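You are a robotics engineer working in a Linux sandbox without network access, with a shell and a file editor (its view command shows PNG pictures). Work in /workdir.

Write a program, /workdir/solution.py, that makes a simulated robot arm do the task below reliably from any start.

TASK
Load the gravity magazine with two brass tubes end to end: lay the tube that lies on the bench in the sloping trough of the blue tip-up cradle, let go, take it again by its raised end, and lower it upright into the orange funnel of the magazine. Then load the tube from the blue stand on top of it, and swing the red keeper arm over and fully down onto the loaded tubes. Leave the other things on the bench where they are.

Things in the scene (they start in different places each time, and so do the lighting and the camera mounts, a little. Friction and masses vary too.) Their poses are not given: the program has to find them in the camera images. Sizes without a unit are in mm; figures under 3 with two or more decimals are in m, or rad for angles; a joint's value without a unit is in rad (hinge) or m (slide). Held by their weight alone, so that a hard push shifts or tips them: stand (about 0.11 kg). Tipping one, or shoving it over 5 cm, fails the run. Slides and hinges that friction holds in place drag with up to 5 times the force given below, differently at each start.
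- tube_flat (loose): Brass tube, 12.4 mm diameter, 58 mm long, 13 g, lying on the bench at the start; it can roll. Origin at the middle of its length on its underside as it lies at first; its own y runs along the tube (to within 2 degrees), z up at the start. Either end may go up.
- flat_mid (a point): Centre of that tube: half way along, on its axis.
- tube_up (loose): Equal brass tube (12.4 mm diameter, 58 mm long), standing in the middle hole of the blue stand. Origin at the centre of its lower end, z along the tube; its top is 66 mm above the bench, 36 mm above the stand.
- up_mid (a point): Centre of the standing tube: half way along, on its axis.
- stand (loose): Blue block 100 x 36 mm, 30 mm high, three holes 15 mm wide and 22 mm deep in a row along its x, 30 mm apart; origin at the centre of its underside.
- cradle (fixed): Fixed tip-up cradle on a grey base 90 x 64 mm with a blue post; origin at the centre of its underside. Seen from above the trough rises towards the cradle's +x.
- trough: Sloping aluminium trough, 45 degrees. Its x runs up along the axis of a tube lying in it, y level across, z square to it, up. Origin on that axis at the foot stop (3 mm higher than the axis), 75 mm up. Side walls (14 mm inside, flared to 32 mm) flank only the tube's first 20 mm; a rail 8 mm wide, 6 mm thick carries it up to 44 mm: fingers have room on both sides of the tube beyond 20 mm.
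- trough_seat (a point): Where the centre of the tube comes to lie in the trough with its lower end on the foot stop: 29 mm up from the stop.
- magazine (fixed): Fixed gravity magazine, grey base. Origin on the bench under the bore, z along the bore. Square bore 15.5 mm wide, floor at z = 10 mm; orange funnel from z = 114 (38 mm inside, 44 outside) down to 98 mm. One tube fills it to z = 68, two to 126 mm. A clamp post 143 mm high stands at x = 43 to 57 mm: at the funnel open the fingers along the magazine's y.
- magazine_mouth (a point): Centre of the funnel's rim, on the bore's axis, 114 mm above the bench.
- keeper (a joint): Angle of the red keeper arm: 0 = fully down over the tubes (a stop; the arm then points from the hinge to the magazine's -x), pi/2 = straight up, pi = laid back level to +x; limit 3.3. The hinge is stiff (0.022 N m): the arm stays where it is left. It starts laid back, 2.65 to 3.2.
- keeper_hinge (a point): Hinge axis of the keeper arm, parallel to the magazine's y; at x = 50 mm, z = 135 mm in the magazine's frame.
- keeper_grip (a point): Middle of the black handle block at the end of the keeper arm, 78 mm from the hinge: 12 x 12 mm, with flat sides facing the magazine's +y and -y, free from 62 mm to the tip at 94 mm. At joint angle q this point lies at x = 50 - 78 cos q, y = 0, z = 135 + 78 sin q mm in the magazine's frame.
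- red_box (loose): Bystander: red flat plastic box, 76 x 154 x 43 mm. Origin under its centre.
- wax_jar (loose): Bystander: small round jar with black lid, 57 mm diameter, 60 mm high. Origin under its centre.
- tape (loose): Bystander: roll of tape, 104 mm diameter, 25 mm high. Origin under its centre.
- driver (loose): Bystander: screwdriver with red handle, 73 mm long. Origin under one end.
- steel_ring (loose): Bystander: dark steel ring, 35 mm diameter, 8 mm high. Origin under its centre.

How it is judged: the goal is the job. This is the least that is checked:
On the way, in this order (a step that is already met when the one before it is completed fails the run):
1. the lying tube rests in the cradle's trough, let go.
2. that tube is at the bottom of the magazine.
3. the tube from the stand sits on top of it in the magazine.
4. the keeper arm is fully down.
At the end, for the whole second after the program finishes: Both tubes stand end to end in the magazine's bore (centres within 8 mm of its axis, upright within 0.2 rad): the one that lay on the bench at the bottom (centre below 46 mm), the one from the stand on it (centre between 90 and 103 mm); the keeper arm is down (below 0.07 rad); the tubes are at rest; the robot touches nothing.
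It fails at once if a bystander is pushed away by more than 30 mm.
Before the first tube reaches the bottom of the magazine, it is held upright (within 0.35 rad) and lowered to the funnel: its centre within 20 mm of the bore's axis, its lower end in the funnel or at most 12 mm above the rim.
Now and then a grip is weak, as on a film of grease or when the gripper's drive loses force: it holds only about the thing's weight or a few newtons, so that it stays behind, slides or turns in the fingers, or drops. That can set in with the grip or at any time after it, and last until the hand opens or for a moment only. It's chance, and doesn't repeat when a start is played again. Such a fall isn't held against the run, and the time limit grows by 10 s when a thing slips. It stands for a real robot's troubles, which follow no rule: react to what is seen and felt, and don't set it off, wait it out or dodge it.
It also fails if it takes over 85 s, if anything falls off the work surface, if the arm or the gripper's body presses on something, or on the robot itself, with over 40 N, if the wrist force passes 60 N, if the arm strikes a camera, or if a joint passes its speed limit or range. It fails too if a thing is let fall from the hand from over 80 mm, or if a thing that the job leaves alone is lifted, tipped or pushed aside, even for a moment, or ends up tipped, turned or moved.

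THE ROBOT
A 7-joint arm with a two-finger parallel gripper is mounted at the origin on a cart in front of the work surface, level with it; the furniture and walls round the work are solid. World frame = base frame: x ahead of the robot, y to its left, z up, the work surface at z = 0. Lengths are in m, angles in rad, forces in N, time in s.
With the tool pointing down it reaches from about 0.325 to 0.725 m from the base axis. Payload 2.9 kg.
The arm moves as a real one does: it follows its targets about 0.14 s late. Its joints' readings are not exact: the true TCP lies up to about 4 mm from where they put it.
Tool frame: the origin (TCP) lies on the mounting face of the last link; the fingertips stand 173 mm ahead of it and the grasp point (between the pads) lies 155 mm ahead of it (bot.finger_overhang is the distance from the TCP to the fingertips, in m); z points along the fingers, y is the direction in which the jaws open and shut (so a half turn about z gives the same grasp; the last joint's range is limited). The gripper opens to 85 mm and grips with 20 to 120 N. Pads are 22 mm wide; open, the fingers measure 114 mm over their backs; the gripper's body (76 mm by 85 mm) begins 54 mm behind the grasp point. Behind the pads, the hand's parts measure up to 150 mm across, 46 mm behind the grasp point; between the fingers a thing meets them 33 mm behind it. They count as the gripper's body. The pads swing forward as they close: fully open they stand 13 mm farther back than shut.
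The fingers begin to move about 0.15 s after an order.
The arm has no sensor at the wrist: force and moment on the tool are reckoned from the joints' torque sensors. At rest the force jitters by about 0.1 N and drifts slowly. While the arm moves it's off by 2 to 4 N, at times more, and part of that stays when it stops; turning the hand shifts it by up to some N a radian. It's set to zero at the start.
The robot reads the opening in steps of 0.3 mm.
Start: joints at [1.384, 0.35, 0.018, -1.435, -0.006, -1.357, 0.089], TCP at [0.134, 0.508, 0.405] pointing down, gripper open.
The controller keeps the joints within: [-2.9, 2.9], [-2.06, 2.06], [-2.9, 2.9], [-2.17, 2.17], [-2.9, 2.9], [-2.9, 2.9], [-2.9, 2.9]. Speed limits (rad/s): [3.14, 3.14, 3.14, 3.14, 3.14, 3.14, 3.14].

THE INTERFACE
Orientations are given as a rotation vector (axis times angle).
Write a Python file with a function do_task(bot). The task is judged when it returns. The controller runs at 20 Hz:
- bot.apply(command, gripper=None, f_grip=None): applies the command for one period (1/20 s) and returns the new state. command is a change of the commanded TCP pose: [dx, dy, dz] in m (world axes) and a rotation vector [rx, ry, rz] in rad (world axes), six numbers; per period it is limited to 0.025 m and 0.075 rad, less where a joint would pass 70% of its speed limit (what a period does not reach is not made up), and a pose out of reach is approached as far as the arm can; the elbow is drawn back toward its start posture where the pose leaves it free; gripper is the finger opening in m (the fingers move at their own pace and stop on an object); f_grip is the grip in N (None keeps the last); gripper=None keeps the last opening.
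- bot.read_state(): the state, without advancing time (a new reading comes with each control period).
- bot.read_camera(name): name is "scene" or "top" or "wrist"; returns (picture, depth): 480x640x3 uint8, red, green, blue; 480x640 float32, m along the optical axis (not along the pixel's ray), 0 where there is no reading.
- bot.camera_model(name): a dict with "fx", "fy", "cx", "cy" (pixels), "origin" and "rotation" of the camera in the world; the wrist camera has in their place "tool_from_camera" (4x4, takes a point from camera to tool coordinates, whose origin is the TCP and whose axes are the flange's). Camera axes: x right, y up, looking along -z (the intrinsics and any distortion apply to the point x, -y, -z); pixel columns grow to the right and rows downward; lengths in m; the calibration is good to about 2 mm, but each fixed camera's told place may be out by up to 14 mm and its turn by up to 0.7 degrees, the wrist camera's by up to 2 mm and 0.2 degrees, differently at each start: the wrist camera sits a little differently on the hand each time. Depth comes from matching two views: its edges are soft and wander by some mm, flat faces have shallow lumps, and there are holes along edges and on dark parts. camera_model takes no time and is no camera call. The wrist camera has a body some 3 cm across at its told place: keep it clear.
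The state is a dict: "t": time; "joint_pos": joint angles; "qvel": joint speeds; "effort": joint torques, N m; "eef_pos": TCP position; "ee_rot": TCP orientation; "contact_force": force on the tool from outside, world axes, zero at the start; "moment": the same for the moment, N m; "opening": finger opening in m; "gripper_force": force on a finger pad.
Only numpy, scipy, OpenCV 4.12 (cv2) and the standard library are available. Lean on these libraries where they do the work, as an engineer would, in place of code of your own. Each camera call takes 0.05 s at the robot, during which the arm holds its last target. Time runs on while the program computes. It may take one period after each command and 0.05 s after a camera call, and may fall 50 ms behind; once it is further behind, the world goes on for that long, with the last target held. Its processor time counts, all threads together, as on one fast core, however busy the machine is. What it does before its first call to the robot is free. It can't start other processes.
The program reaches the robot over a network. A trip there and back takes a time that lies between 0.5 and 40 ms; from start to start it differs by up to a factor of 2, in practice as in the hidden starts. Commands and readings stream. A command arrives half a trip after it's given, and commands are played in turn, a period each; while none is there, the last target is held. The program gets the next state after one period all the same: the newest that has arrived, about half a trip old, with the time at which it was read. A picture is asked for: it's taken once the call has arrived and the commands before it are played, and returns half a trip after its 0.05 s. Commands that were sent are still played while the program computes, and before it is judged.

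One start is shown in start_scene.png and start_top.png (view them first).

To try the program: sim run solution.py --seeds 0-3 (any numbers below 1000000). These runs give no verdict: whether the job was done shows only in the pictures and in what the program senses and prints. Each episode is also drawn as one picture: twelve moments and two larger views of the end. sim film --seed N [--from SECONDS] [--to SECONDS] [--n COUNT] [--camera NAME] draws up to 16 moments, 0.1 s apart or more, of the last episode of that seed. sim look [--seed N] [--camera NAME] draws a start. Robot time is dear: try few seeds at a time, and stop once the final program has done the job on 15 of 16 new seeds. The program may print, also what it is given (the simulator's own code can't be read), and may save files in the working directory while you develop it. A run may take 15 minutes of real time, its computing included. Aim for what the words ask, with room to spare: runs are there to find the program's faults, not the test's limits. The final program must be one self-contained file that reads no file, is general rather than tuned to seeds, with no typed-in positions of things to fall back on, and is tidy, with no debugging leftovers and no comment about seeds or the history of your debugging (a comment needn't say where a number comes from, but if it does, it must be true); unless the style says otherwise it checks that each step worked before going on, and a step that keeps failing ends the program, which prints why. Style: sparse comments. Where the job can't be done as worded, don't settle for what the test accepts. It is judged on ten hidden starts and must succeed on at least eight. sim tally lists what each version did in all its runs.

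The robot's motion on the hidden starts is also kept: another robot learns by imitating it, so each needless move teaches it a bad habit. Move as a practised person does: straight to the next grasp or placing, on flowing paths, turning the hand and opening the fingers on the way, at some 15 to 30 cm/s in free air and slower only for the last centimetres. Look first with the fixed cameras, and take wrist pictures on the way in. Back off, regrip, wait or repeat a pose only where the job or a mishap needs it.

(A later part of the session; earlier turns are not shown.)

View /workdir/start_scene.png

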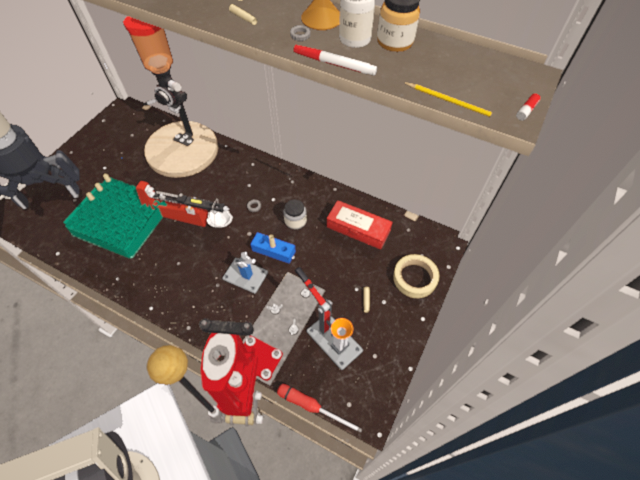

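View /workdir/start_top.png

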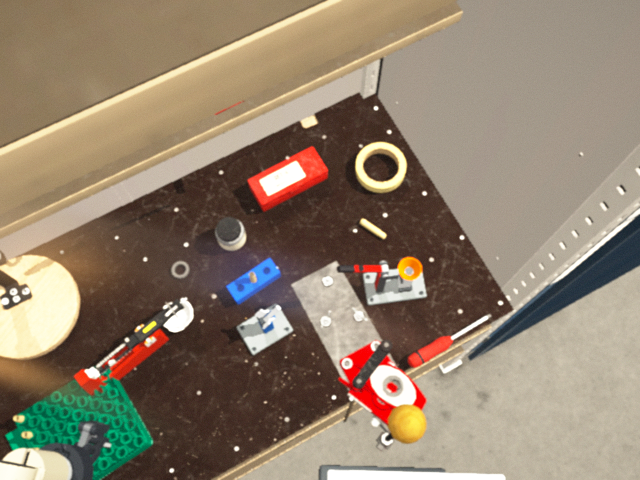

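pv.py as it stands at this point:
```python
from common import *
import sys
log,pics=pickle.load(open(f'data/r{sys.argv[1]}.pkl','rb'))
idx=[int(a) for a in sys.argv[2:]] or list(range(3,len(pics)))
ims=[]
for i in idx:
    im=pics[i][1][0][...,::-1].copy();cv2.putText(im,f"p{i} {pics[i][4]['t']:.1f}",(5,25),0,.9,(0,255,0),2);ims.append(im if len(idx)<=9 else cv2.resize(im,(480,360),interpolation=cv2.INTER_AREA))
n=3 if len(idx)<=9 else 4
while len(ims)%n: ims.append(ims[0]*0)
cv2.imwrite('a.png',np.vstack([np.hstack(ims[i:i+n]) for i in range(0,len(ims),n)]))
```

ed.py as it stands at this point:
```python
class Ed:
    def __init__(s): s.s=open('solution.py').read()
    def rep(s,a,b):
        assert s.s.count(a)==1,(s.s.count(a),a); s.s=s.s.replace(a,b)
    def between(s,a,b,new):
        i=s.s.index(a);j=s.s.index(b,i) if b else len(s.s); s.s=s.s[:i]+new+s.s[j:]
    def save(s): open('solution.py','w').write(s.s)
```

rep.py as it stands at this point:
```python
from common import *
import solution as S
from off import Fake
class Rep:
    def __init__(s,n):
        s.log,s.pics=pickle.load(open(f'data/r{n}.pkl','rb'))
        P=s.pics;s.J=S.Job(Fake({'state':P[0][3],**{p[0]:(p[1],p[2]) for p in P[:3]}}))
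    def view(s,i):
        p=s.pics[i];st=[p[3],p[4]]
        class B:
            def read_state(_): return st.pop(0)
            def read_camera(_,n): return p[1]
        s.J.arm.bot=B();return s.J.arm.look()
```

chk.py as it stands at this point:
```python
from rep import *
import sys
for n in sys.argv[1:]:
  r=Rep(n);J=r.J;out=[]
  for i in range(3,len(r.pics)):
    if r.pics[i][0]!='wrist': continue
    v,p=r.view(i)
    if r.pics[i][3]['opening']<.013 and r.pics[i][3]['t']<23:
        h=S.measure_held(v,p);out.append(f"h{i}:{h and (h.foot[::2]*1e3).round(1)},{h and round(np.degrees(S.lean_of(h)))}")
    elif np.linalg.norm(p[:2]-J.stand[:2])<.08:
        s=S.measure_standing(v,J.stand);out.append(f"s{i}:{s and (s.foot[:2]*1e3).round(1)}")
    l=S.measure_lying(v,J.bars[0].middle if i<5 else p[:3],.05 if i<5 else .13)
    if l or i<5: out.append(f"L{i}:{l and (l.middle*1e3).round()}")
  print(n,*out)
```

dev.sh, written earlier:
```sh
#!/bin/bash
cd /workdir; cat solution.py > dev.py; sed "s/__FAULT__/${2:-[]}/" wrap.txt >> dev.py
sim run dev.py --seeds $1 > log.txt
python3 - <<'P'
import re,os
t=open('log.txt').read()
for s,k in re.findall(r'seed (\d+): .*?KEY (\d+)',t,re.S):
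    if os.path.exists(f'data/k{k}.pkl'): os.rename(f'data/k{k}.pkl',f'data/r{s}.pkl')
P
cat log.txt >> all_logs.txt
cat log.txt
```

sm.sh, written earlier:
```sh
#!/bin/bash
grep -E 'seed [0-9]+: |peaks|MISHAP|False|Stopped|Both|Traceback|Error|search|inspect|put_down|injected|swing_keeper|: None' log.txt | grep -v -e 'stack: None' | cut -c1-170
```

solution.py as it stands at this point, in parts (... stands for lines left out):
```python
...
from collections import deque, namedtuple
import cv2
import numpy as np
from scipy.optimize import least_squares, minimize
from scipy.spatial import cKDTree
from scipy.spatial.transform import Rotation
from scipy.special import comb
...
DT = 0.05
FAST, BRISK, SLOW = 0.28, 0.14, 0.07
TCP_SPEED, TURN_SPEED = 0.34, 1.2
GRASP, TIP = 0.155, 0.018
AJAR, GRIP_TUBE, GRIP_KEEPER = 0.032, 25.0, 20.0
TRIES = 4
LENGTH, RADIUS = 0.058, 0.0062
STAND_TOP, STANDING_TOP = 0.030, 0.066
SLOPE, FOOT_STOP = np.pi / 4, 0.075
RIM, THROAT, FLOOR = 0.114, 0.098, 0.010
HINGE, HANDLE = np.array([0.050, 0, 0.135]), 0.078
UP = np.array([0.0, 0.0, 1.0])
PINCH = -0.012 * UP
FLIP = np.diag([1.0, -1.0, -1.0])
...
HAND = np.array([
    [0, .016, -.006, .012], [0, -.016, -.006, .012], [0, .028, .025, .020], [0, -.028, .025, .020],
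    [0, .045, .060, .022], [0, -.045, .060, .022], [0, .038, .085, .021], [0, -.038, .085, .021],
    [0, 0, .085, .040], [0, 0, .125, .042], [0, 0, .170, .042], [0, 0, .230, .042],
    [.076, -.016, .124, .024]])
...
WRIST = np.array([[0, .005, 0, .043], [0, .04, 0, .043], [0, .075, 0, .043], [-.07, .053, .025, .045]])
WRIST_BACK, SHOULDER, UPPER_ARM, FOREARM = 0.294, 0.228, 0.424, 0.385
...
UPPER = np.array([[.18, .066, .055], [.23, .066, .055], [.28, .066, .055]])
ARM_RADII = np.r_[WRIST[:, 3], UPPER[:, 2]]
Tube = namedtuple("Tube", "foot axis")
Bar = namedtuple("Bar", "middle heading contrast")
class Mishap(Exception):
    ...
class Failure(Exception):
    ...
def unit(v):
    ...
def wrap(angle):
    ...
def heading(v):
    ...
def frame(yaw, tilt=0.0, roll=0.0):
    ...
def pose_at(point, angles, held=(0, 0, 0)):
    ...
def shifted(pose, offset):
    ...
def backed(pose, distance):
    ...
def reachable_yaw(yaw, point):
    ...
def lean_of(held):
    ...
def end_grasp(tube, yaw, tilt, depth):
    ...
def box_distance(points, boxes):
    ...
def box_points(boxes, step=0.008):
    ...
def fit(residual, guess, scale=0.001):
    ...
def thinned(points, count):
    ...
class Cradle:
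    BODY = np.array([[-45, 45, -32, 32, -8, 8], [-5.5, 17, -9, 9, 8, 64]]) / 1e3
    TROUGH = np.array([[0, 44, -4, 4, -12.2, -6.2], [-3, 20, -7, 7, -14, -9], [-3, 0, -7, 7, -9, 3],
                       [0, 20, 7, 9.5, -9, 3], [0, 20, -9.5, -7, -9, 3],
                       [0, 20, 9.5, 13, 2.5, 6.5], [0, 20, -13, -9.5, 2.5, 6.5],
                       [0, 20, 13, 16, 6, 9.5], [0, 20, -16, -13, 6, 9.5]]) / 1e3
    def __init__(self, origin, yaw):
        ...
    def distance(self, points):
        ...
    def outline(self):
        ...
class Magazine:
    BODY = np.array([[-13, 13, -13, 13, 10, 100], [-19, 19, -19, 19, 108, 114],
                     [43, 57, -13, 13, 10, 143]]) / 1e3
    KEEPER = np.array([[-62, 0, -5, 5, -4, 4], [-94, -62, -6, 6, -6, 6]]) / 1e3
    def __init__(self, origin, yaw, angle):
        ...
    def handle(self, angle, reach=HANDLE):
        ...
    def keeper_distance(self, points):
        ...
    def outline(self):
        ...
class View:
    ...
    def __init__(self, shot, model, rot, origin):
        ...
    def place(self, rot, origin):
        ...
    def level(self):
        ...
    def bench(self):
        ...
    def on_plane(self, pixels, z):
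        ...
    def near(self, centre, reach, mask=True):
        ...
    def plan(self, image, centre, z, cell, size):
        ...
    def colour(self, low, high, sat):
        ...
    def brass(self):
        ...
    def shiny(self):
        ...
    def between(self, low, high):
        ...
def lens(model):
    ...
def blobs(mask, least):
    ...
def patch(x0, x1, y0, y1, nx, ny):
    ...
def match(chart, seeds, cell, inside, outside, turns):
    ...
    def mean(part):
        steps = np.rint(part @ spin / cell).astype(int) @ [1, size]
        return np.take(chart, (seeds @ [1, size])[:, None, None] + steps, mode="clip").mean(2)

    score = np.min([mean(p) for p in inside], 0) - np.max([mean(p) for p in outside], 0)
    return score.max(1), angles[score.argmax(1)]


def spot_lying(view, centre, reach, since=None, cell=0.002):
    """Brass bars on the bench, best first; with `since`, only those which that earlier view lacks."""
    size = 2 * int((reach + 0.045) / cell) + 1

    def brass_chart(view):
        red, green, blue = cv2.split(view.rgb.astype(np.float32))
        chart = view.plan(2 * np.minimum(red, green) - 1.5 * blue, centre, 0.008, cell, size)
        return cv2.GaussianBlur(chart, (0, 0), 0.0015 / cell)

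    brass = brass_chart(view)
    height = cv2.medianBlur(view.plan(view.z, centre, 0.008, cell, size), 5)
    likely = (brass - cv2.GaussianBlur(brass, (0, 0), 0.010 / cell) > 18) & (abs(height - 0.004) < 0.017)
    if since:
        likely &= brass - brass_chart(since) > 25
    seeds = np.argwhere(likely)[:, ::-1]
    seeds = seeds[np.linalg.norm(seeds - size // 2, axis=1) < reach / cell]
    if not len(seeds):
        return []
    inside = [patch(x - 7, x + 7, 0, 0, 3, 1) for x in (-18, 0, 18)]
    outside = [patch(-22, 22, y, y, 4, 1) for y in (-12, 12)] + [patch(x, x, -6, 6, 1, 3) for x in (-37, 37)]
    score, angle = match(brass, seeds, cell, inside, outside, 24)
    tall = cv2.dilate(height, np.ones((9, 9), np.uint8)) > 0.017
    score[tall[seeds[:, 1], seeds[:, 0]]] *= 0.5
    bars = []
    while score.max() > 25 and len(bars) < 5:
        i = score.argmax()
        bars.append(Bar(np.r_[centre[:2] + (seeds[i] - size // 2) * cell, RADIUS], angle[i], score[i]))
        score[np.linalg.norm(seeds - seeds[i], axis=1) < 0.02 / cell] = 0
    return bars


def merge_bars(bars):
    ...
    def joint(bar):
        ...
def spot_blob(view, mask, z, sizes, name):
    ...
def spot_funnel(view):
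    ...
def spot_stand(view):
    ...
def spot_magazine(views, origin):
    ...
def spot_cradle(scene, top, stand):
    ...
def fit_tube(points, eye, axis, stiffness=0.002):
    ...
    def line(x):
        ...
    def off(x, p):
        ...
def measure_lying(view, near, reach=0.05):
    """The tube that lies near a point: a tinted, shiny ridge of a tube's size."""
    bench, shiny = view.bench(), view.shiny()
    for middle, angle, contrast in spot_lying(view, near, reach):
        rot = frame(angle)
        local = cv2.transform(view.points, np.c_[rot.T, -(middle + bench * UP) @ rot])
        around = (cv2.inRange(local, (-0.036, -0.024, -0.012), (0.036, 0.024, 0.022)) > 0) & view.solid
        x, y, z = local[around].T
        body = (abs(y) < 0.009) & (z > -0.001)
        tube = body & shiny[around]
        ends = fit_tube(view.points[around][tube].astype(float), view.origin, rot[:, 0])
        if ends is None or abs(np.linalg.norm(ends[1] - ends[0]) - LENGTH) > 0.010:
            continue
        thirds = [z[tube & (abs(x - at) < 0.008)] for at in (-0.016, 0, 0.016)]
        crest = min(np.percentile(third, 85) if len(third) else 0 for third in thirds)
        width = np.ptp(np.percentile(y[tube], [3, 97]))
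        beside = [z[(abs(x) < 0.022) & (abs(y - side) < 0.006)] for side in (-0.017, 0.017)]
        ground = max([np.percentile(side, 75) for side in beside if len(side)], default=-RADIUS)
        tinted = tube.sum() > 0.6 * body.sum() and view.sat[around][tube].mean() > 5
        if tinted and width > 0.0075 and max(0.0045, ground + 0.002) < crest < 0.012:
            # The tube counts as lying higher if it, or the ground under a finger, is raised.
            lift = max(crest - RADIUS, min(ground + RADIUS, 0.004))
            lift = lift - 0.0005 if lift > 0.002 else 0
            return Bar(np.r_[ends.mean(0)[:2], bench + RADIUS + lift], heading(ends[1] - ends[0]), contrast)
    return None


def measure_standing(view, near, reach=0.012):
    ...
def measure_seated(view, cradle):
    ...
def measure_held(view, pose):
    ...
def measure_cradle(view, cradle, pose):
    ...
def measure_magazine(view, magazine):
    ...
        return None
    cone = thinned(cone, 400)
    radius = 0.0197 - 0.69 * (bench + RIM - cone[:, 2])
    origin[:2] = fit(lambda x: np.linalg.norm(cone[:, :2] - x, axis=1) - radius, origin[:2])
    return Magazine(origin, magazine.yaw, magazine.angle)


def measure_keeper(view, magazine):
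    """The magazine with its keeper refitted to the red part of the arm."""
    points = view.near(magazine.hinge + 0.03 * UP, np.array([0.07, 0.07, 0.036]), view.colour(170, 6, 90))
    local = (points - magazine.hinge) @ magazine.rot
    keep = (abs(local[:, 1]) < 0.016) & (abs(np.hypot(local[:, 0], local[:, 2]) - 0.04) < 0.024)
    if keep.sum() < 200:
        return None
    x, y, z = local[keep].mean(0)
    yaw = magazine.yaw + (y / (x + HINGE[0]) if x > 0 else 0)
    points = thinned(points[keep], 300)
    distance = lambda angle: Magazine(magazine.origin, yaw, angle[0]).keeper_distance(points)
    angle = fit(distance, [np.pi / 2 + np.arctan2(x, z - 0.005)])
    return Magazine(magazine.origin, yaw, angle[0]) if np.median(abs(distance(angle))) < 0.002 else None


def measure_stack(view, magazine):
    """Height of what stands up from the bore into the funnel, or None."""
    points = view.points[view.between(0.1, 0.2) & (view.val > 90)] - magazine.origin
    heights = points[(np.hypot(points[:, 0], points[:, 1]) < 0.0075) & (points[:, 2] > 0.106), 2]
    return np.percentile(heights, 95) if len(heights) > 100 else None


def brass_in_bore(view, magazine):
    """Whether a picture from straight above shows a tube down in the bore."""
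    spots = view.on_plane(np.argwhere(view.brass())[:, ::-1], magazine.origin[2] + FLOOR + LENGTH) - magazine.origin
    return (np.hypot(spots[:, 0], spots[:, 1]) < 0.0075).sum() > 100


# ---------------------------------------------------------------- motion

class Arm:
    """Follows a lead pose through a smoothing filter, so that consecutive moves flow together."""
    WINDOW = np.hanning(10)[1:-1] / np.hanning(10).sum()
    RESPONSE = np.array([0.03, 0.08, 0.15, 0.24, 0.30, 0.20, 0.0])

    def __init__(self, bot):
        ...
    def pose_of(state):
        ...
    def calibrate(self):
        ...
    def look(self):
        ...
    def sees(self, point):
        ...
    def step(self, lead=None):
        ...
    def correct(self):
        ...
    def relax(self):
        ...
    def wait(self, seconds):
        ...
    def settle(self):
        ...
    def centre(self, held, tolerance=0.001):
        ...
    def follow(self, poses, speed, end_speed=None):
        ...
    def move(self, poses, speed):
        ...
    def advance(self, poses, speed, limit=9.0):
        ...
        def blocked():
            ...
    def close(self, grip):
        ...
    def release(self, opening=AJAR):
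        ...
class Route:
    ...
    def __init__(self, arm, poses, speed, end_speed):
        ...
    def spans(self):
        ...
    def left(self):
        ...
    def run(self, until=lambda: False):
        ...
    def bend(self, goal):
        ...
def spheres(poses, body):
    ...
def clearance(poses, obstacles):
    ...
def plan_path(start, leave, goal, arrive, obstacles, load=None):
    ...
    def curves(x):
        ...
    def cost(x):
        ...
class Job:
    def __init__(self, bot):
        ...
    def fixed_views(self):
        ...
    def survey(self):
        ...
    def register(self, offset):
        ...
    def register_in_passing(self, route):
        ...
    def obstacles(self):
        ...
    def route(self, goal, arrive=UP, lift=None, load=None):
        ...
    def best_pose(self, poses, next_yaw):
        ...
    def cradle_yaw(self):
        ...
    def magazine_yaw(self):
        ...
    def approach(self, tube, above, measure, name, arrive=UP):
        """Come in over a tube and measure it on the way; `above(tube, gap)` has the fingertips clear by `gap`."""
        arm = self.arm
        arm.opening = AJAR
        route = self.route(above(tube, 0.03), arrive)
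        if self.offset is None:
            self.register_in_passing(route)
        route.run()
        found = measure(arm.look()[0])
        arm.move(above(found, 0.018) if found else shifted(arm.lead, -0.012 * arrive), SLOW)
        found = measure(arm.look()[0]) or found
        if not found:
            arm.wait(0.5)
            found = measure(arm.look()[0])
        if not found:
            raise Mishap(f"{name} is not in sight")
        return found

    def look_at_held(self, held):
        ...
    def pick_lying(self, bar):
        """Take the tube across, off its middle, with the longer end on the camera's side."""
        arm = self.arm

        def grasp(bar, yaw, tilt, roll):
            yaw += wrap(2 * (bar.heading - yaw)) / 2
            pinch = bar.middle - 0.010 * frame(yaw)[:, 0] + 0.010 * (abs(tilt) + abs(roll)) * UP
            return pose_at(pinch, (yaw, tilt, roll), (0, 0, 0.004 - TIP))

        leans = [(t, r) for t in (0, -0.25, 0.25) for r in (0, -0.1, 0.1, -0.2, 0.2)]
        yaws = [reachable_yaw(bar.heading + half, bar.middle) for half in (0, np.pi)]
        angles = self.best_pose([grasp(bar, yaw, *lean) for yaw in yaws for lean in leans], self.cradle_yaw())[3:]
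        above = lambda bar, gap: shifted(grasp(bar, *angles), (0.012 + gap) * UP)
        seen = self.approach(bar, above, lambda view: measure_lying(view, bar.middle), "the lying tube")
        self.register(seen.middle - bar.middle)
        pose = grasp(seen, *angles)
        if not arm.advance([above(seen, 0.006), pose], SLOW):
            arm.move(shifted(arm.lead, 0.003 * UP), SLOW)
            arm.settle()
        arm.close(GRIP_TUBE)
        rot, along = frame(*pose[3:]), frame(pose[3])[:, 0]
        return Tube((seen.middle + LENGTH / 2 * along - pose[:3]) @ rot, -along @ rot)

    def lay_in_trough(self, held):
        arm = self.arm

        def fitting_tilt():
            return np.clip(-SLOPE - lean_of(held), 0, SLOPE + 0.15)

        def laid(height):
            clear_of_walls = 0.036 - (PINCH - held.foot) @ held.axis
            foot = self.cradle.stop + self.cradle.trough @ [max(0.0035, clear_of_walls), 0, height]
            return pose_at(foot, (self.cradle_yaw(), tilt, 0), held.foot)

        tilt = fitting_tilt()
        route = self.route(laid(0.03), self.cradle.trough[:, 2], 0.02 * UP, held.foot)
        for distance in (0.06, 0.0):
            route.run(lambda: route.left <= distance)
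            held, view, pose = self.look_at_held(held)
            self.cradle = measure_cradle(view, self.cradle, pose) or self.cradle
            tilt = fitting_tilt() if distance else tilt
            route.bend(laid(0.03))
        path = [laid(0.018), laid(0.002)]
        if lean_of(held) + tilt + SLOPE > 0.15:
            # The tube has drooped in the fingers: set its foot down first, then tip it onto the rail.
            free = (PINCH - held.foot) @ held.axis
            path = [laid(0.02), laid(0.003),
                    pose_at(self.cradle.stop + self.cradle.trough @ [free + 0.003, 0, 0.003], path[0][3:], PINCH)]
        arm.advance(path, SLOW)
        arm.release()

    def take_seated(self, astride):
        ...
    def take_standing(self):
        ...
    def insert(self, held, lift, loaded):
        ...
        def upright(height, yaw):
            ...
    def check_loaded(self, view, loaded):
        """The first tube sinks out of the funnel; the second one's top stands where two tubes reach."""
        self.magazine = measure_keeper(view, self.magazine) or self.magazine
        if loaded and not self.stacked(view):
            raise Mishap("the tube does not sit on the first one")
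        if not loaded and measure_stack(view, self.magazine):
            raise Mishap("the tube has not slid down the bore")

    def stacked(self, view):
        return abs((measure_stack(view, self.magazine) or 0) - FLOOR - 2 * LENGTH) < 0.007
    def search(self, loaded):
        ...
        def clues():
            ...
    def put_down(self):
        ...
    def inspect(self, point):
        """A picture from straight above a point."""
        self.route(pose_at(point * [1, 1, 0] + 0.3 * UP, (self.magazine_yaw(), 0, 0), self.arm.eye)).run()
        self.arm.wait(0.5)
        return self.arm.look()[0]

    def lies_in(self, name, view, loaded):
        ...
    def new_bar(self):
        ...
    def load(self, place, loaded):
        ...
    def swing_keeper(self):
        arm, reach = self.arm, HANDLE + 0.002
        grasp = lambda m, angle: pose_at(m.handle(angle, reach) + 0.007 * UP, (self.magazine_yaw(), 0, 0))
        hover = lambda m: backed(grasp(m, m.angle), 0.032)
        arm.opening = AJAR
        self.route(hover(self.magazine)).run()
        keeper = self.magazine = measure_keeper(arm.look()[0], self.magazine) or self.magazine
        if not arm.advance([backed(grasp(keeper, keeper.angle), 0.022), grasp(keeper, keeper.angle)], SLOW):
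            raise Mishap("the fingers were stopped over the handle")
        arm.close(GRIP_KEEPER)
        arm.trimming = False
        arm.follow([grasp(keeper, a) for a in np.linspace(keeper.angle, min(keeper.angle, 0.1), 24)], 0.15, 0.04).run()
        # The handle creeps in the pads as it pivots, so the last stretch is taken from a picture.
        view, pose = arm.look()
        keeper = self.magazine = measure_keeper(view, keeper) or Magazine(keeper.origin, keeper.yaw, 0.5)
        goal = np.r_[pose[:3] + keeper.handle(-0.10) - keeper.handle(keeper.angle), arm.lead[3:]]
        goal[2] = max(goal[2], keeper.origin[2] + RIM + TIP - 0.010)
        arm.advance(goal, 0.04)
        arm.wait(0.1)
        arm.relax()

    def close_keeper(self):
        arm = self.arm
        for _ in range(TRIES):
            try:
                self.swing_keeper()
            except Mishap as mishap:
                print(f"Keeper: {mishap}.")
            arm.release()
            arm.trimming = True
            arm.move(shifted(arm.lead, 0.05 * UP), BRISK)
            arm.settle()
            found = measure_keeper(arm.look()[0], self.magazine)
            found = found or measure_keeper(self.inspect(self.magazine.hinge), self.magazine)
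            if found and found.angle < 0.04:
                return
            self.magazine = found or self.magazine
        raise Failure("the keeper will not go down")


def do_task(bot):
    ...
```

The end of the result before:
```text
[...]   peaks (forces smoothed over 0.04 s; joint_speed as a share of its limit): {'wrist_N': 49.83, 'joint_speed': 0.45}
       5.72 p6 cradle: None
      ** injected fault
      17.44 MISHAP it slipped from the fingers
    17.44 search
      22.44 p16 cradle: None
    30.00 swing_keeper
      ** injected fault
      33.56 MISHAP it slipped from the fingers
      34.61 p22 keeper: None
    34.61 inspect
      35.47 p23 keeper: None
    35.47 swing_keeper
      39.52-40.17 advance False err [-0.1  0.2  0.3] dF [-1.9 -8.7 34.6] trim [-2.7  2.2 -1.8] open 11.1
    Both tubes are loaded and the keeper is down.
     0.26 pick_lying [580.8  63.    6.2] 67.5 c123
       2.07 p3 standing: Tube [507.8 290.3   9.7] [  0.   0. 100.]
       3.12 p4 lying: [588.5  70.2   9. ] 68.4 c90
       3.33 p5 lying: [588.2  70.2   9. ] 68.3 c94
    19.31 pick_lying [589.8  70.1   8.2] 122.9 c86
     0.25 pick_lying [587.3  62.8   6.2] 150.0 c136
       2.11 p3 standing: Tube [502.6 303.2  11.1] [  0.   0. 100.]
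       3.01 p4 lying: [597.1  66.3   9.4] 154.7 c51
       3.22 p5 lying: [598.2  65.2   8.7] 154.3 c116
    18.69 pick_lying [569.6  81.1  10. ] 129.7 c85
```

```bash
cd /workdir; awk '/^seed 20:/,/Both/' all_logs.txt | tail -75 | sed -n 18,52p | cut -c1-150; awk '/^seed 22:/,/Both/' log.txt | tail -28 | cut -c1-150; python3 pv.py 19 9 10 11 15 17 18 21 22; cp a.png b.png; python3 pv.py 21 22 23 24 25 26 27
```

View /workdir/b.png

View /workdir/a.png

```text
     9.27 insert
      ** injected fault
      10.72 MISHAP it slipped from the fingers
    Tube 1: it slipped from the fingers.
    10.72 search
      11.02-11.32 release None err [-0.   1.1  1.7] dF [0.4 0.8 0.1] trim [-2.6 -1.3  0.6] open 20.7
      12.22 p9 stack: None
    12.22 take_standing
      13.62 p10 standing: Tube [487.6 291.8  10.3] [  0.   0. 100.]
      13.83 p11 standing: Tube [487.8 291.9  10.4] [  0.   0. 100.]
      13.83-14.63 advance True err [-1.  -1.   2.3] dF [-0.4  0.1  0.2] trim [-2.6 -0.3 -1.2] open 32.1
      14.63-14.98 close None err [-1.5 -0.6 -1.1] dF [-0.2  0.4  2.1] trim [-2.   0.  -1.1] open 11.1
    14.98 insert
      16.83 p12 held: Tube [ -0.6   0.  -59. ] [  0.1   0.  100. ]
      16.83 p12 magazine: Mag [491.   -2.1   2.2] 111.7 q=2.983
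      17.43-18.13 advance True err [-0.2 -0.3  2.7] dF [0.3 0.5 0.2] trim [-1.6 -0.2 -0.7] open 10.8
      18.13-18.38 release None err [ 0.1 -0.4 -0.2] dF [-0.1 -0.1  0.4] trim [-1.6  0.1 -0.7] open 24.1
      18.69 p13 keeper: Mag [491.   -2.1   2.2] 113.8 q=2.688
      18.69 p13 stack: None
      18.69 MISHAP the tube does not sit on the first one
    Tube 2: the tube does not sit on the first one.
    18.69 search
      18.99-18.99 release None err [ 0.2  0.  -7.1] dF [0. 0. 0.] trim [-0.6  0.5 -0.4] open 32.1
      19.89 p14 stack: None
      19.89 p14 lying: [582.   49.1   8.4] 68.5 c101
    19.89 pick_lying [582.   49.1   8.4] 68.5 c101
    KEY 43100
      21.00 p15 lying: [581.1  49.2   9.1] 69.6 c77
      21.25 p16 lying: [581.   49.7   9.1] 69.3 c71
      21.25-22.00 advance True err [-0.5 -0.9  2.5] dF [-1.6 -0.9  1.3] trim [-1.7  0.6 -0.6] open 32.1
      22.00-22.35 close None err [ 0.  -0.3 -0.3] dF [-0.4  0.7  4. ] trim [-1.5  1.  -0.6] open 11.1
    22.35 lay_in_trough
      23.76 p17 held: Tube [ 39.8  -0.  -13.1] [-100.     0.    -0.7]
      23.76 p17 cradle: Cr [415.1 282.9   2.9] -63.2
      24.16 p18 held: Tube [ 39.9   0.  -13.2] [-100.     0.    -0.5]
    26.14 insert
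      28.10 p19 held: Tube [ -2.2  -0.  -55.1] [  1.   0. 100.]
      28.10 p19 magazine: Mag [502.1 -11.7   3.8] 112.4 q=2.922
      28.85-29.50 advance True err [-0.3  0.5  3.5] dF [-0.5 -0.9 -0.3] trim [-1.8  0.5  0.1] open 11.1
      29.50-29.70 release None err [-0.   0.7  0.8] dF [ 0.1  0.9 -0.1] trim [-1.7  0.1 -0.1] open 17.0
      30.00 p20 keeper: Mag [502.1 -11.7   3.8] 112.7 q=2.929
      30.00 p20 stack: 0.12293322356417775
    30.00 close_keeper
    30.00 swing_keeper
      30.86 p21 keeper: Mag [502.1 -11.7   3.8] 112.3 q=2.922
      30.86-31.61 advance True err [ 0.2 -2.2  3.1] dF [-0.   0.8  1.2] trim [-2.1 -0.  -1.1] open 32.1
      31.61-31.96 close None err [ 0.1  0.  -0.4] dF [-0.2 -0.7 -1.1] trim [-2.   0.7 -1.1] open 11.4
      ** injected fault
      33.56 MISHAP it slipped from the fingers
    Keeper: it slipped from the fingers.
      33.56-33.86 release None err [-0.2 -0.   2.8] dF [ 0.1  2.1 -0.2] trim [-2.   0.7 -1.1] open 20.7
      34.61 p22 keeper: None
    34.61 inspect
      35.47 p23 keeper: None
    35.47 swing_keeper
      36.37 p24 keeper: Mag [502.1 -11.7   3.8] 111.8 q=1.821
      36.37-38.12 advance True err [ 0.7 -1.8  2.2] dF [-1.  2.  2.] trim [-2.9  2.3 -2. ] open 32.1
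      38.12-38.47 close None err [-1.5  1.9 -1.2] dF [-0.  -1.6  0.7] trim [-2.7  2.2 -1.8] open 11.4
      39.52 p25 keeper: Mag [502.1 -11.7   3.8] 111.8 q=0.379
      39.52-40.17 advance False err [-0.1  0.2  0.3] dF [-1.9 -8.7 34.6] trim [-2.7  2.2 -1.8] open 11.1
      40.27-40.47 release None err [ 0.2  0.8 -2.1] dF [  8.   -1.  -34.2] trim [-2.7  2.2 -1.8] open 17.0
      41.23 p26 keeper: Mag [502.1 -11.7   3.8] 111.8 q=-0.016
    Both tubes are loaded and the keeper is down.
```

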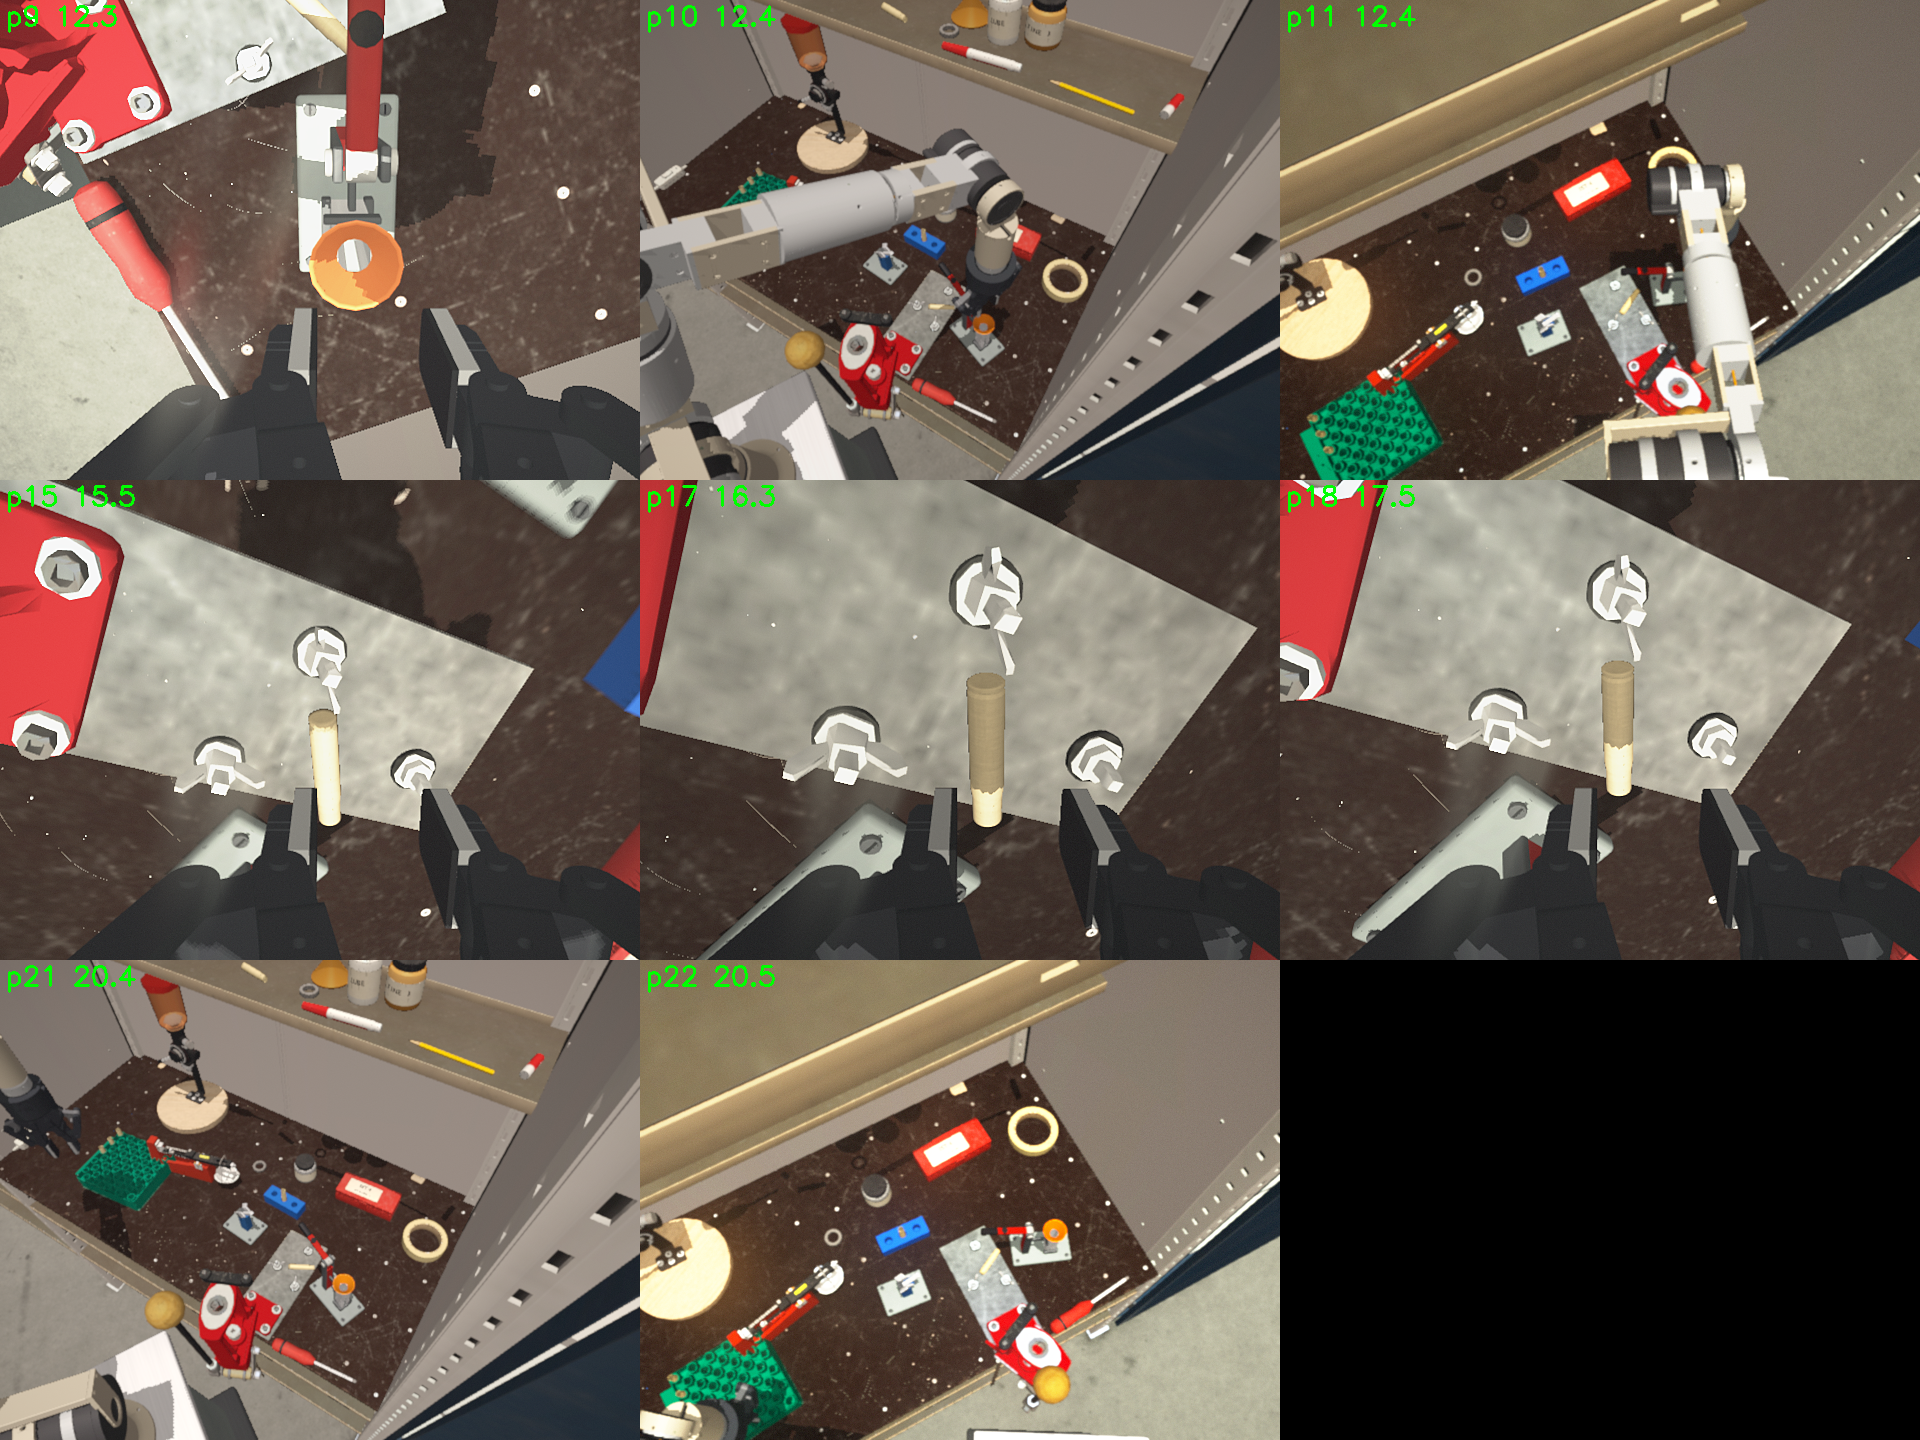

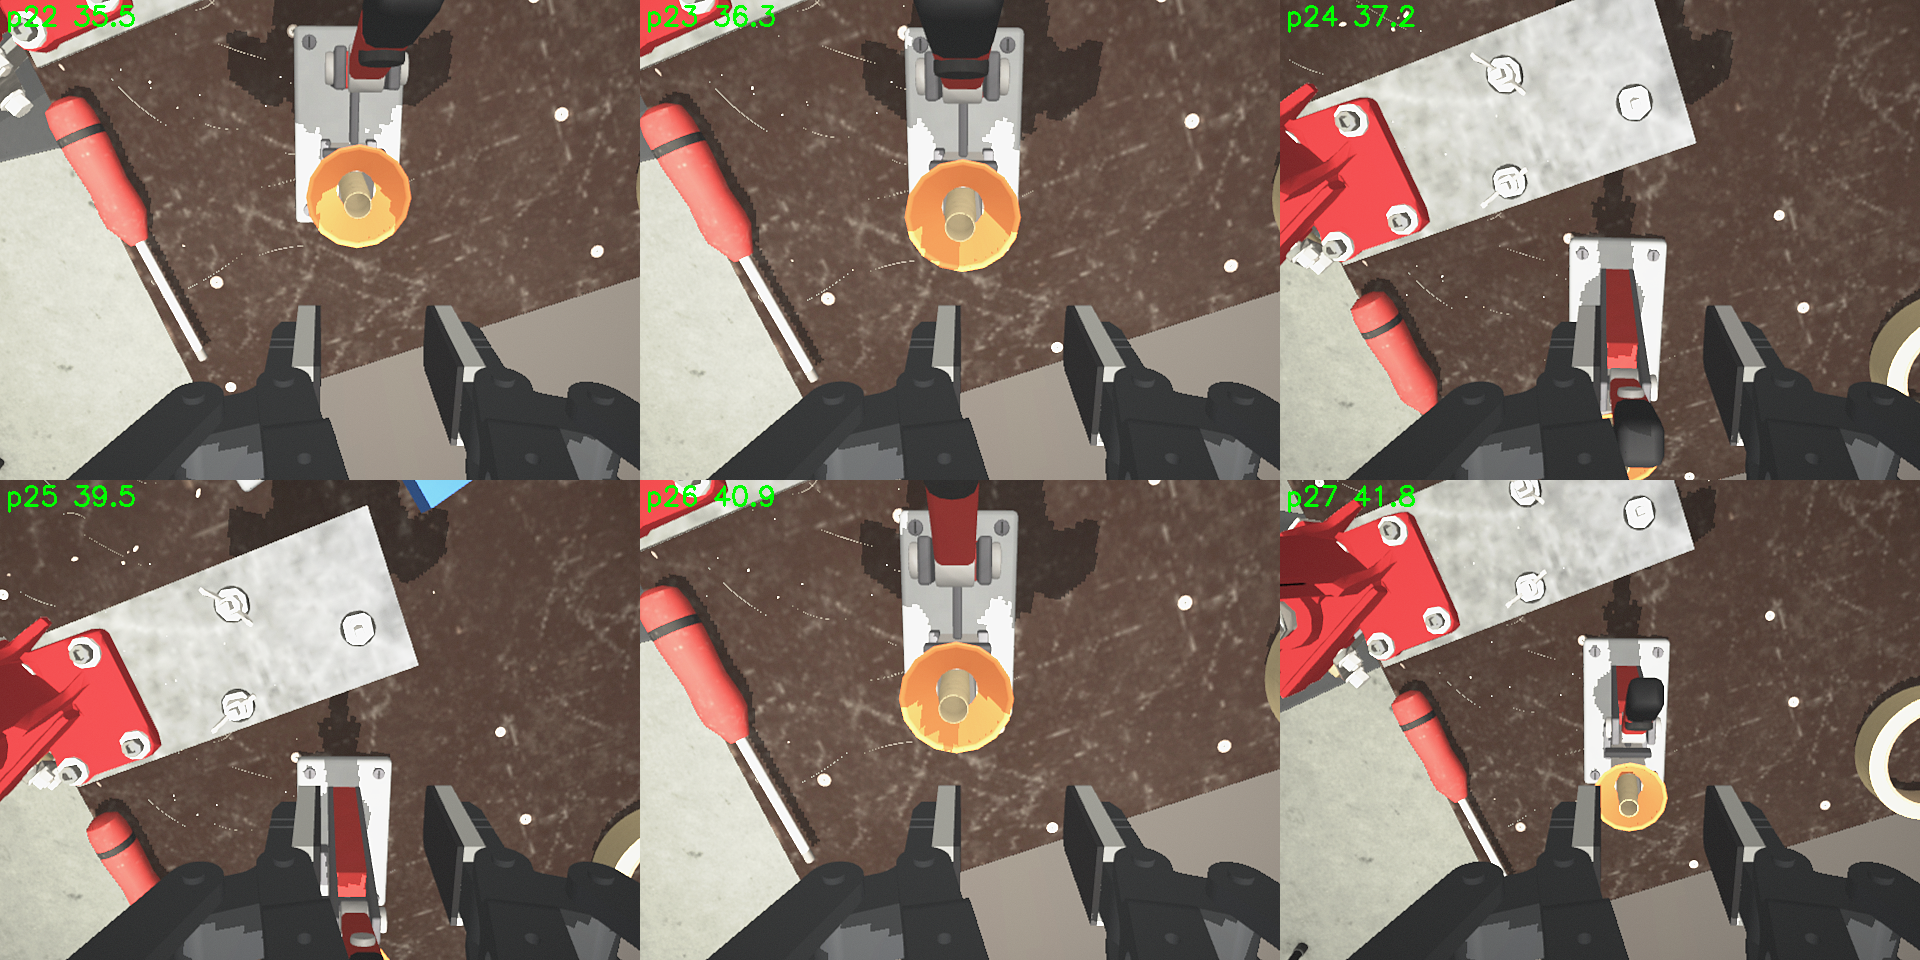

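```bash
cd /workdir; python3 - <<'E'
from ed import Ed
e=Ed()
e.rep("def spot_lying(view, centre, reach, since=None, cell=0.002):","def spot_lying(view, centre, reach, since=None, relief=0.0, cell=0.002):")
e.rep('''    brass = brass_chart(view)
    height = cv2.medianBlur(view.plan(view.z, centre, 0.008, cell, size), 5)
''','''    height = cv2.medianBlur(view.plan(view.z, centre, 0.008, cell, size), 5)
    brass = brass_chart(view) + relief * np.clip(height, 0, 0.022)
''')
e.rep("in spot_lying(view, near, reach):","in spot_lying(view, near, reach, relief=4000.0):")
e.between("def measure_keeper","def measure_stack",'''def measure_keeper(view, magazine):
    """The magazine with its keeper refitted to the arm's red part or, seen end on, to the handle."""
    def part(mask, inner, outer, width):
        points = view.near(magazine.hinge + 0.047 * UP, np.array([0.1, 0.1, 0.053]), mask)
        local = (points - magazine.hinge) @ magazine.rot
        reach = np.hypot(local[:, 0], local[:, 2])
        return points[(abs(local[:, 1]) < width) & (reach > inner) & (reach < outer)]

    points = part(view.colour(170, 6, 90), 0.016, 0.064, 0.016)
    if len(points) < 200:
        points = part(True, 0.064, 0.098, 0.0045)
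    if len(points) < 100:
        return None
    x, y, z = (points.mean(0) - magazine.hinge) @ magazine.rot
    yaw = magazine.yaw + (y / (x + HINGE[0]) if x > 0.02 else 0)
    distance = lambda angle: Magazine(magazine.origin, yaw, angle[0]).keeper_distance(thinned(points, 300))
    angle = fit(distance, [np.pi / 2 + np.arctan2(x, z - 0.005)])
    return Magazine(magazine.origin, yaw, angle[0]) if np.median(abs(distance(angle))) < 0.002 else None


''')
e.between("def brass_in_bore","# ------",'''def brass_in_bore(view, magazine):
    """Whether a picture from straight above shows a tube down in the bore."""
    if np.linalg.norm((view.origin - magazine.origin)[:2]) > 0.01:
        return False
    spots = view.on_plane(np.argwhere(view.brass())[:, ::-1], magazine.origin[2] + THROAT) - magazine.origin
    return (np.hypot(spots[:, 0], spots[:, 1]) < 0.0065).sum() > 100


''')
e.rep("point * [1, 1, 0] + 0.3 * UP","point * [1, 1, 0] + 0.34 * UP")
e.rep("for t in (0, -0.25, 0.25) for","for t in (0, -0.25, 0.25, -0.5, 0.5) for")
e.between("        path = [laid(0.018)","        arm.advance(path, SLOW)",'''        droop, free = lean_of(held) + tilt + SLOPE, (PINCH - held.foot) @ held.axis
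        path = [laid(0.018), laid(0.002 + free * np.sin(max(-droop, 0)))]
        if droop > 0.15:
            # The tube hangs steeper than the trough: set its foot down, then tip it onto the rail.
            path.append(pose_at(self.cradle.stop + self.cradle.trough @ [free + 0.003, 0, 0.003], path[0][3:], PINCH))
''')
e.rep('''        if loaded and not self.stacked(view):
            raise Mishap("the tube does not sit on the first one")
''','''        if loaded and not self.stacked(view):
            view = self.inspect(self.magazine.origin)
            if brass_in_bore(view, self.magazine) and not measure_stack(view, self.magazine):
                raise Mishap("only one tube is in the magazine")
            if not self.stacked(view):
                raise Mishap("the tube does not sit on the first one")
''')
e.rep('''            if brass_in_bore(view, self.magazine) and not measure_stack(view, self.magazine):
                raise Mishap("only one tube is in the magazine")
''','''            if not measure_stack(view, self.magazine):
                raise Failure("the second tube has sunk into the bore, so the first is not under it")
''')
e.between("        arm.follow([grasp(keeper, a)","        arm.wait(0.1)\n        arm.relax()",'''        arm.follow([grasp(keeper, a) for a in np.linspace(keeper.angle, min(keeper.angle, 0.45), 24)], 0.15, SLOW).run()

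        def lowered(angle):
            """The handle creeps in the pads as it pivots, so the last stretches are taken from pictures."""
            view, pose = arm.look()
            x, _, z = (pose[:3] - 0.007 * UP - keeper.hinge) @ keeper.rot
            now = measure_keeper(view, keeper) or Magazine(keeper.origin, keeper.yaw, np.arctan2(z, -x))
            goal = pose[:3] + now.handle(min(angle, now.angle)) - now.handle(now.angle)
            return np.r_[goal[:2], np.clip(goal[2], now.origin[2] + RIM + TIP - 0.010, arm.lead[2]), arm.lead[3:]]

        arm.move(lowered(0.1), SLOW)
        arm.advance(lowered(-0.08), 0.035)
''')
e.between("            if found and found.angle < 0.04:","        raise Failure(\"the keeper will",'''            if not found:
                raise Failure("the keeper is no longer to be seen")
            if found.angle < 0.04:
                return
            self.magazine = found
''')
e.rep("TRIES = 4","TRIES = 5")
e.save()
E
python3 - <<'E'
from rep import *
r=Rep(19)
for i in (9,15,16,17,18):
    v,p=r.view(i);print(i,v.bench(),S.measure_lying(v,np.array([.465,.143,0])))
for n in (21,22):
  r=Rep(n);m=r.J.magazine
  for i in range(8,len(r.pics)):
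    if r.pics[i][0]!='wrist':continue
    v,p=r.view(i)
    if i<21: m=S.measure_magazine(v,m) or m
    k=S.measure_keeper(v,m);m=k or m;print(i,k and (round(np.degrees(k.yaw),1),round(k.angle,2)),end=' ')
  print()
E
python3 chk.py 2 3 4 5 6 7 8 9 10 11 12 13 14 15 16 17 18 20 21 22 | sed -E 's/[hs][0-9]+:(\[[^]]*\]|None)(,[-0-9Noe]+)?//g'
```

```text
9 0.0027729382272809744 None
15 0.0024531700182706118 Bar(middle=array([0.4679, 0.1397, 0.0122]), heading=np.float64(2.580234980546172), contrast=np.float32(38.747093))
16 0.0018453400116413832 Bar(middle=array([0.4679, 0.1402, 0.0115]), heading=np.float64(2.5706855722200657), contrast=np.float32(38.058792))
17 0.002399081364274025 Bar(middle=array([0.4675, 0.1402, 0.0121]), heading=np.float64(2.5520509528797035), contrast=np.float32(35.53379))
18 0.00244150310754776 Bar(middle=array([0.4676, 0.1401, 0.0121]), heading=np.float64(2.5684328525454587), contrast=np.float32(40.067802))
8 None 9 (np.float64(99.7), np.float64(2.99)) 10 (np.float64(99.7), np.float64(2.97)) 11 None 12 None 13 (np.float64(99.5), np.float64(2.98)) 14 (np.float64(97.9), np.float64(2.99)) 15 None 16 None 17 None 18 None 19 (np.float64(99.7), np.float64(2.98)) 20 (np.float64(99.8), np.float64(2.97)) 21 (np.float64(99.5), np.float64(2.98)) 22 (np.float64(99.5), np.float64(1.71)) 23 None 24 (np.float64(99.7), np.float64(2.0)) 25 None 26 (np.float64(99.7), np.float64(2.0)) 27 (np.float64(99.7), np.float64(2.02)) 28 (np.float64(99.7), np.float64(0.66)) 29 (np.float64(99.7), np.float64(0.02)) 
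8 None 9 (np.float64(112.2), np.float64(2.91)) 10 (np.float64(112.8), np.float64(2.91)) 11 None 12 None 13 (np.float64(112.7), np.float64(2.91)) 14 None 15 None 16 None 17 None 18 None 19 (np.float64(112.5), np.float64(2.91)) 20 (np.float64(113.0), np.float64(2.92)) 21 (np.float64(112.5), np.float64(2.91)) 22 (np.float64(112.5), np.float64(1.6)) 23 None 24 (np.float64(112.5), np.float64(1.82)) 25 (np.float64(112.5), np.float64(0.4)) 26 (np.float64(112.5), np.float64(-0.0)) 
2 L3:[627.  95.   8.] L4:[625.  97.   9.]      ne
3 L3:[591.  95.  10.] L4:None   
4 L3:None L4:[626. 110.   8.]     
5 L3:[611.  97.   9.] L4:[610.  97.   9.]      
6 L3:[599.  83.  10.] L4:[599.  83.  10.]      
7 L3:[626. 104.  10.] L4:[626. 103.  10.]       
8 L3:[591.  91.   9.] L4:[590.  92.  10.]       ne
9 L3:[586. 104.   9.] L4:[586. 103.   9.]   L6:[516. 226.  13.]
10 L3:[583. 101.   9.] L4:[583. 101.   9.] L5:[526. 235.   9.]  L6:[527. 233.   9.] L7:[527. 232.   9.]      
11 L3:[586.  62.   9.] L4:[586.  61.   9.]       ne
12 L3:[600. 110.   9.] L4:[601. 110.   8.]       ne
13 L3:[576.  83.   9.] L4:[576.  83.   9.]        
14 L3:[589.  96.   9.] L4:[588.  95.   9.]      
15 L3:[596.  73.   9.] L4:[596.  73.   9.]      
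16 L3:[610.  68.   9.] L4:[610.  68.   8.]      
17 L3:[606.  94.   9.] L4:[605.  93.   9.]       ne
18 L3:[614.  97.   9.] L4:[613.  97.   9.]       ne
20  L3:None L4:[603.  79.   9.] L5:[603.  79.   9.]    L9:[582.  49.   8.]    L12:[582.  49.   8.] L13:[581.  49.   9.] L14:[582.  49.   8.] L15:[581.  49.   9.] L16:[581.  50.   9.]   
21  L3:None L4:[588.  70.   9.] L5:[588.  70.   9.]       L13:[590.  70.   8.] L14:[589.  71.   9.] L15:[589.  71.   9.]   
22  L3:None L4:[597.  66.   9.] L5:[598.  65.   9.]       L13:[570.  81.  10.] L14:[570.  82.   8.] L15:[570.  82.   9.]
```

```bash
cd /workdir; ./dev.sh 19,20 "[('insert',1,0.9,0.025,5),('swing_keeper',1,2.7,0.03,6)]" >/dev/null; ./sm.sh; grep -E 'keeper:|pick_lying' log.txt | cut -c1-90; cp log.txt l1.txt; ./dev.sh 23,24 "[('lay_in_trough',1,0.6,0.0128,4),('insert',1,2.2,0.025,5)]" >/dev/null; ./sm.sh;  grep -E 'held:|pick_lying|stack' log.txt
```

```text
seed 19: ran (17.98 s, 0.38 s of it while the program computed)
  peaks (forces smoothed over 0.04 s; joint_speed as a share of its limit): {'wrist_N': 5.17, 'joint_speed': 0.41}
       3.09 p4 lying: None
       5.91 p6 cradle: None
      ** injected fault
      11.08 MISHAP it slipped from the fingers
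    11.08 search
      12.34 p9 lying: None
      12.50 MISHAP there is no room for the hand
    12.50 search
      13.71 p12 lying: None
      13.89 MISHAP there is no room for the hand
    13.89 search
      15.10 p15 lying: None
      15.28 MISHAP there is no room for the hand
    15.28 search
      16.49 p18 lying: None
      16.68 MISHAP there is no room for the hand
    Stopped: tube 1 could not be loaded in 5 tries.
seed 20: ran (23.17 s, 0.19 s of it while the program computed)
  peaks (forces smoothed over 0.04 s; joint_speed as a share of its limit): {'wrist_N': 4.84, 'joint_speed': 0.43}
       5.66 p6 cradle: None
      ** injected fault
      10.82 MISHAP it slipped from the fingers
    10.82 search
      12.32 p9 lying: None
    12.43 inspect
    20.71 inspect
    Stopped: the second tube has sunk into the bore, so the first is not under it.
     0.27 pick_lying [594.5  96.    6.2] 157.5 c150
    12.45 pick_lying [481.2  63.8   6.2] 105.0 c51
    13.82 pick_lying [483.2  63.8   6.2] 105.0 c55
    15.21 pick_lying [481.2  67.8   6.2] 120.0 c53
    16.61 pick_lying [481.2  65.8   6.2] 112.5 c50
     0.24 pick_lying [597.7  76.3   6.2] 150.0 c147
      20.71 p16 keeper: Mag [491.3  -1.7   2.2] 114.1 q=2.689
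seed 23: ran (33.98 s, 0.32 s of it while the program computed)
  peaks (forces smoothed over 0.04 s; joint_speed as a share of its limit): {'wrist_N': 19.36, 'joint_speed': 0.42}
      ** injected fault
       5.54 MISHAP it slipped from the fingers
     5.54 search
      ** injected fault
      16.88 MISHAP it slipped from the fingers
    16.88 search
      18.40 p13 lying: None
    18.51 inspect
    26.48 swing_keeper
    Both tubes are loaded and the keeper is down.
seed 24: ran (34.41 s, 0.3 s of it while the program computed)
  peaks (forces smoothed over 0.04 s; joint_speed as a share of its limit): {'wrist_N': 31.79, 'joint_speed': 0.43}
      ** injected fault
       5.38 MISHAP it slipped from the fingers
     5.38 search
       7.92- 8.78 advance False err [ 0.2  0.2 -0.2] dF [-4.8 -2.5 29.9] trim [-2.   1.9 -2.6] open 32.1
      ** injected fault
      17.38 MISHAP it slipped from the fingers
    17.38 search
      18.88 p13 lying: None
    19.00 inspect
    26.95 swing_keeper
    Both tubes are loaded and the keeper is down.
     0.25 pick_lying [596.1  86.5   6.2] 127.5 c179
     6.80 pick_lying [576.9 184.6   9.4] 125.0 c191
      10.40 p9 held: Tube [ 39.9  -0.  -14.6] [-100.     0.     0.1]
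      10.82 p10 held: Tube [ 39.9  -0.  -14.4] [-100.     0.    -0.4]
      15.93 p12 held: Tube [ -1.9  -0.  -55.8] [  0.2   0.  100. ]
      19.68 p16 stack: None
      24.81 p19 held: Tube [ -0.6  -0.  -58.6] [  0.9   0.  100. ]
      26.48 p20 stack: 0.12393286521546543
     0.25 pick_lying [575.   91.6   6.2] 45.0 c133
     6.65 pick_lying [519.8 165.3  12.2] 63.1 c45
      10.74 p9 held: Tube [ 39.   -0.  -20.2] [-100.     0.    -0.9]
      11.20 p10 held: Tube [ 39.3   0.  -19.9] [-100.     0.    -1.4]
      16.57 p12 held: Tube [ -0.5  -0.  -56.3] [ -0.3   0.  100. ]
      20.16 p16 stack: None
      25.24 p19 held: Tube [  0.2  -0.  -57.8] [ -1.4   0.  100. ]
      26.95 p20 stack: 0.12407193616963923
```

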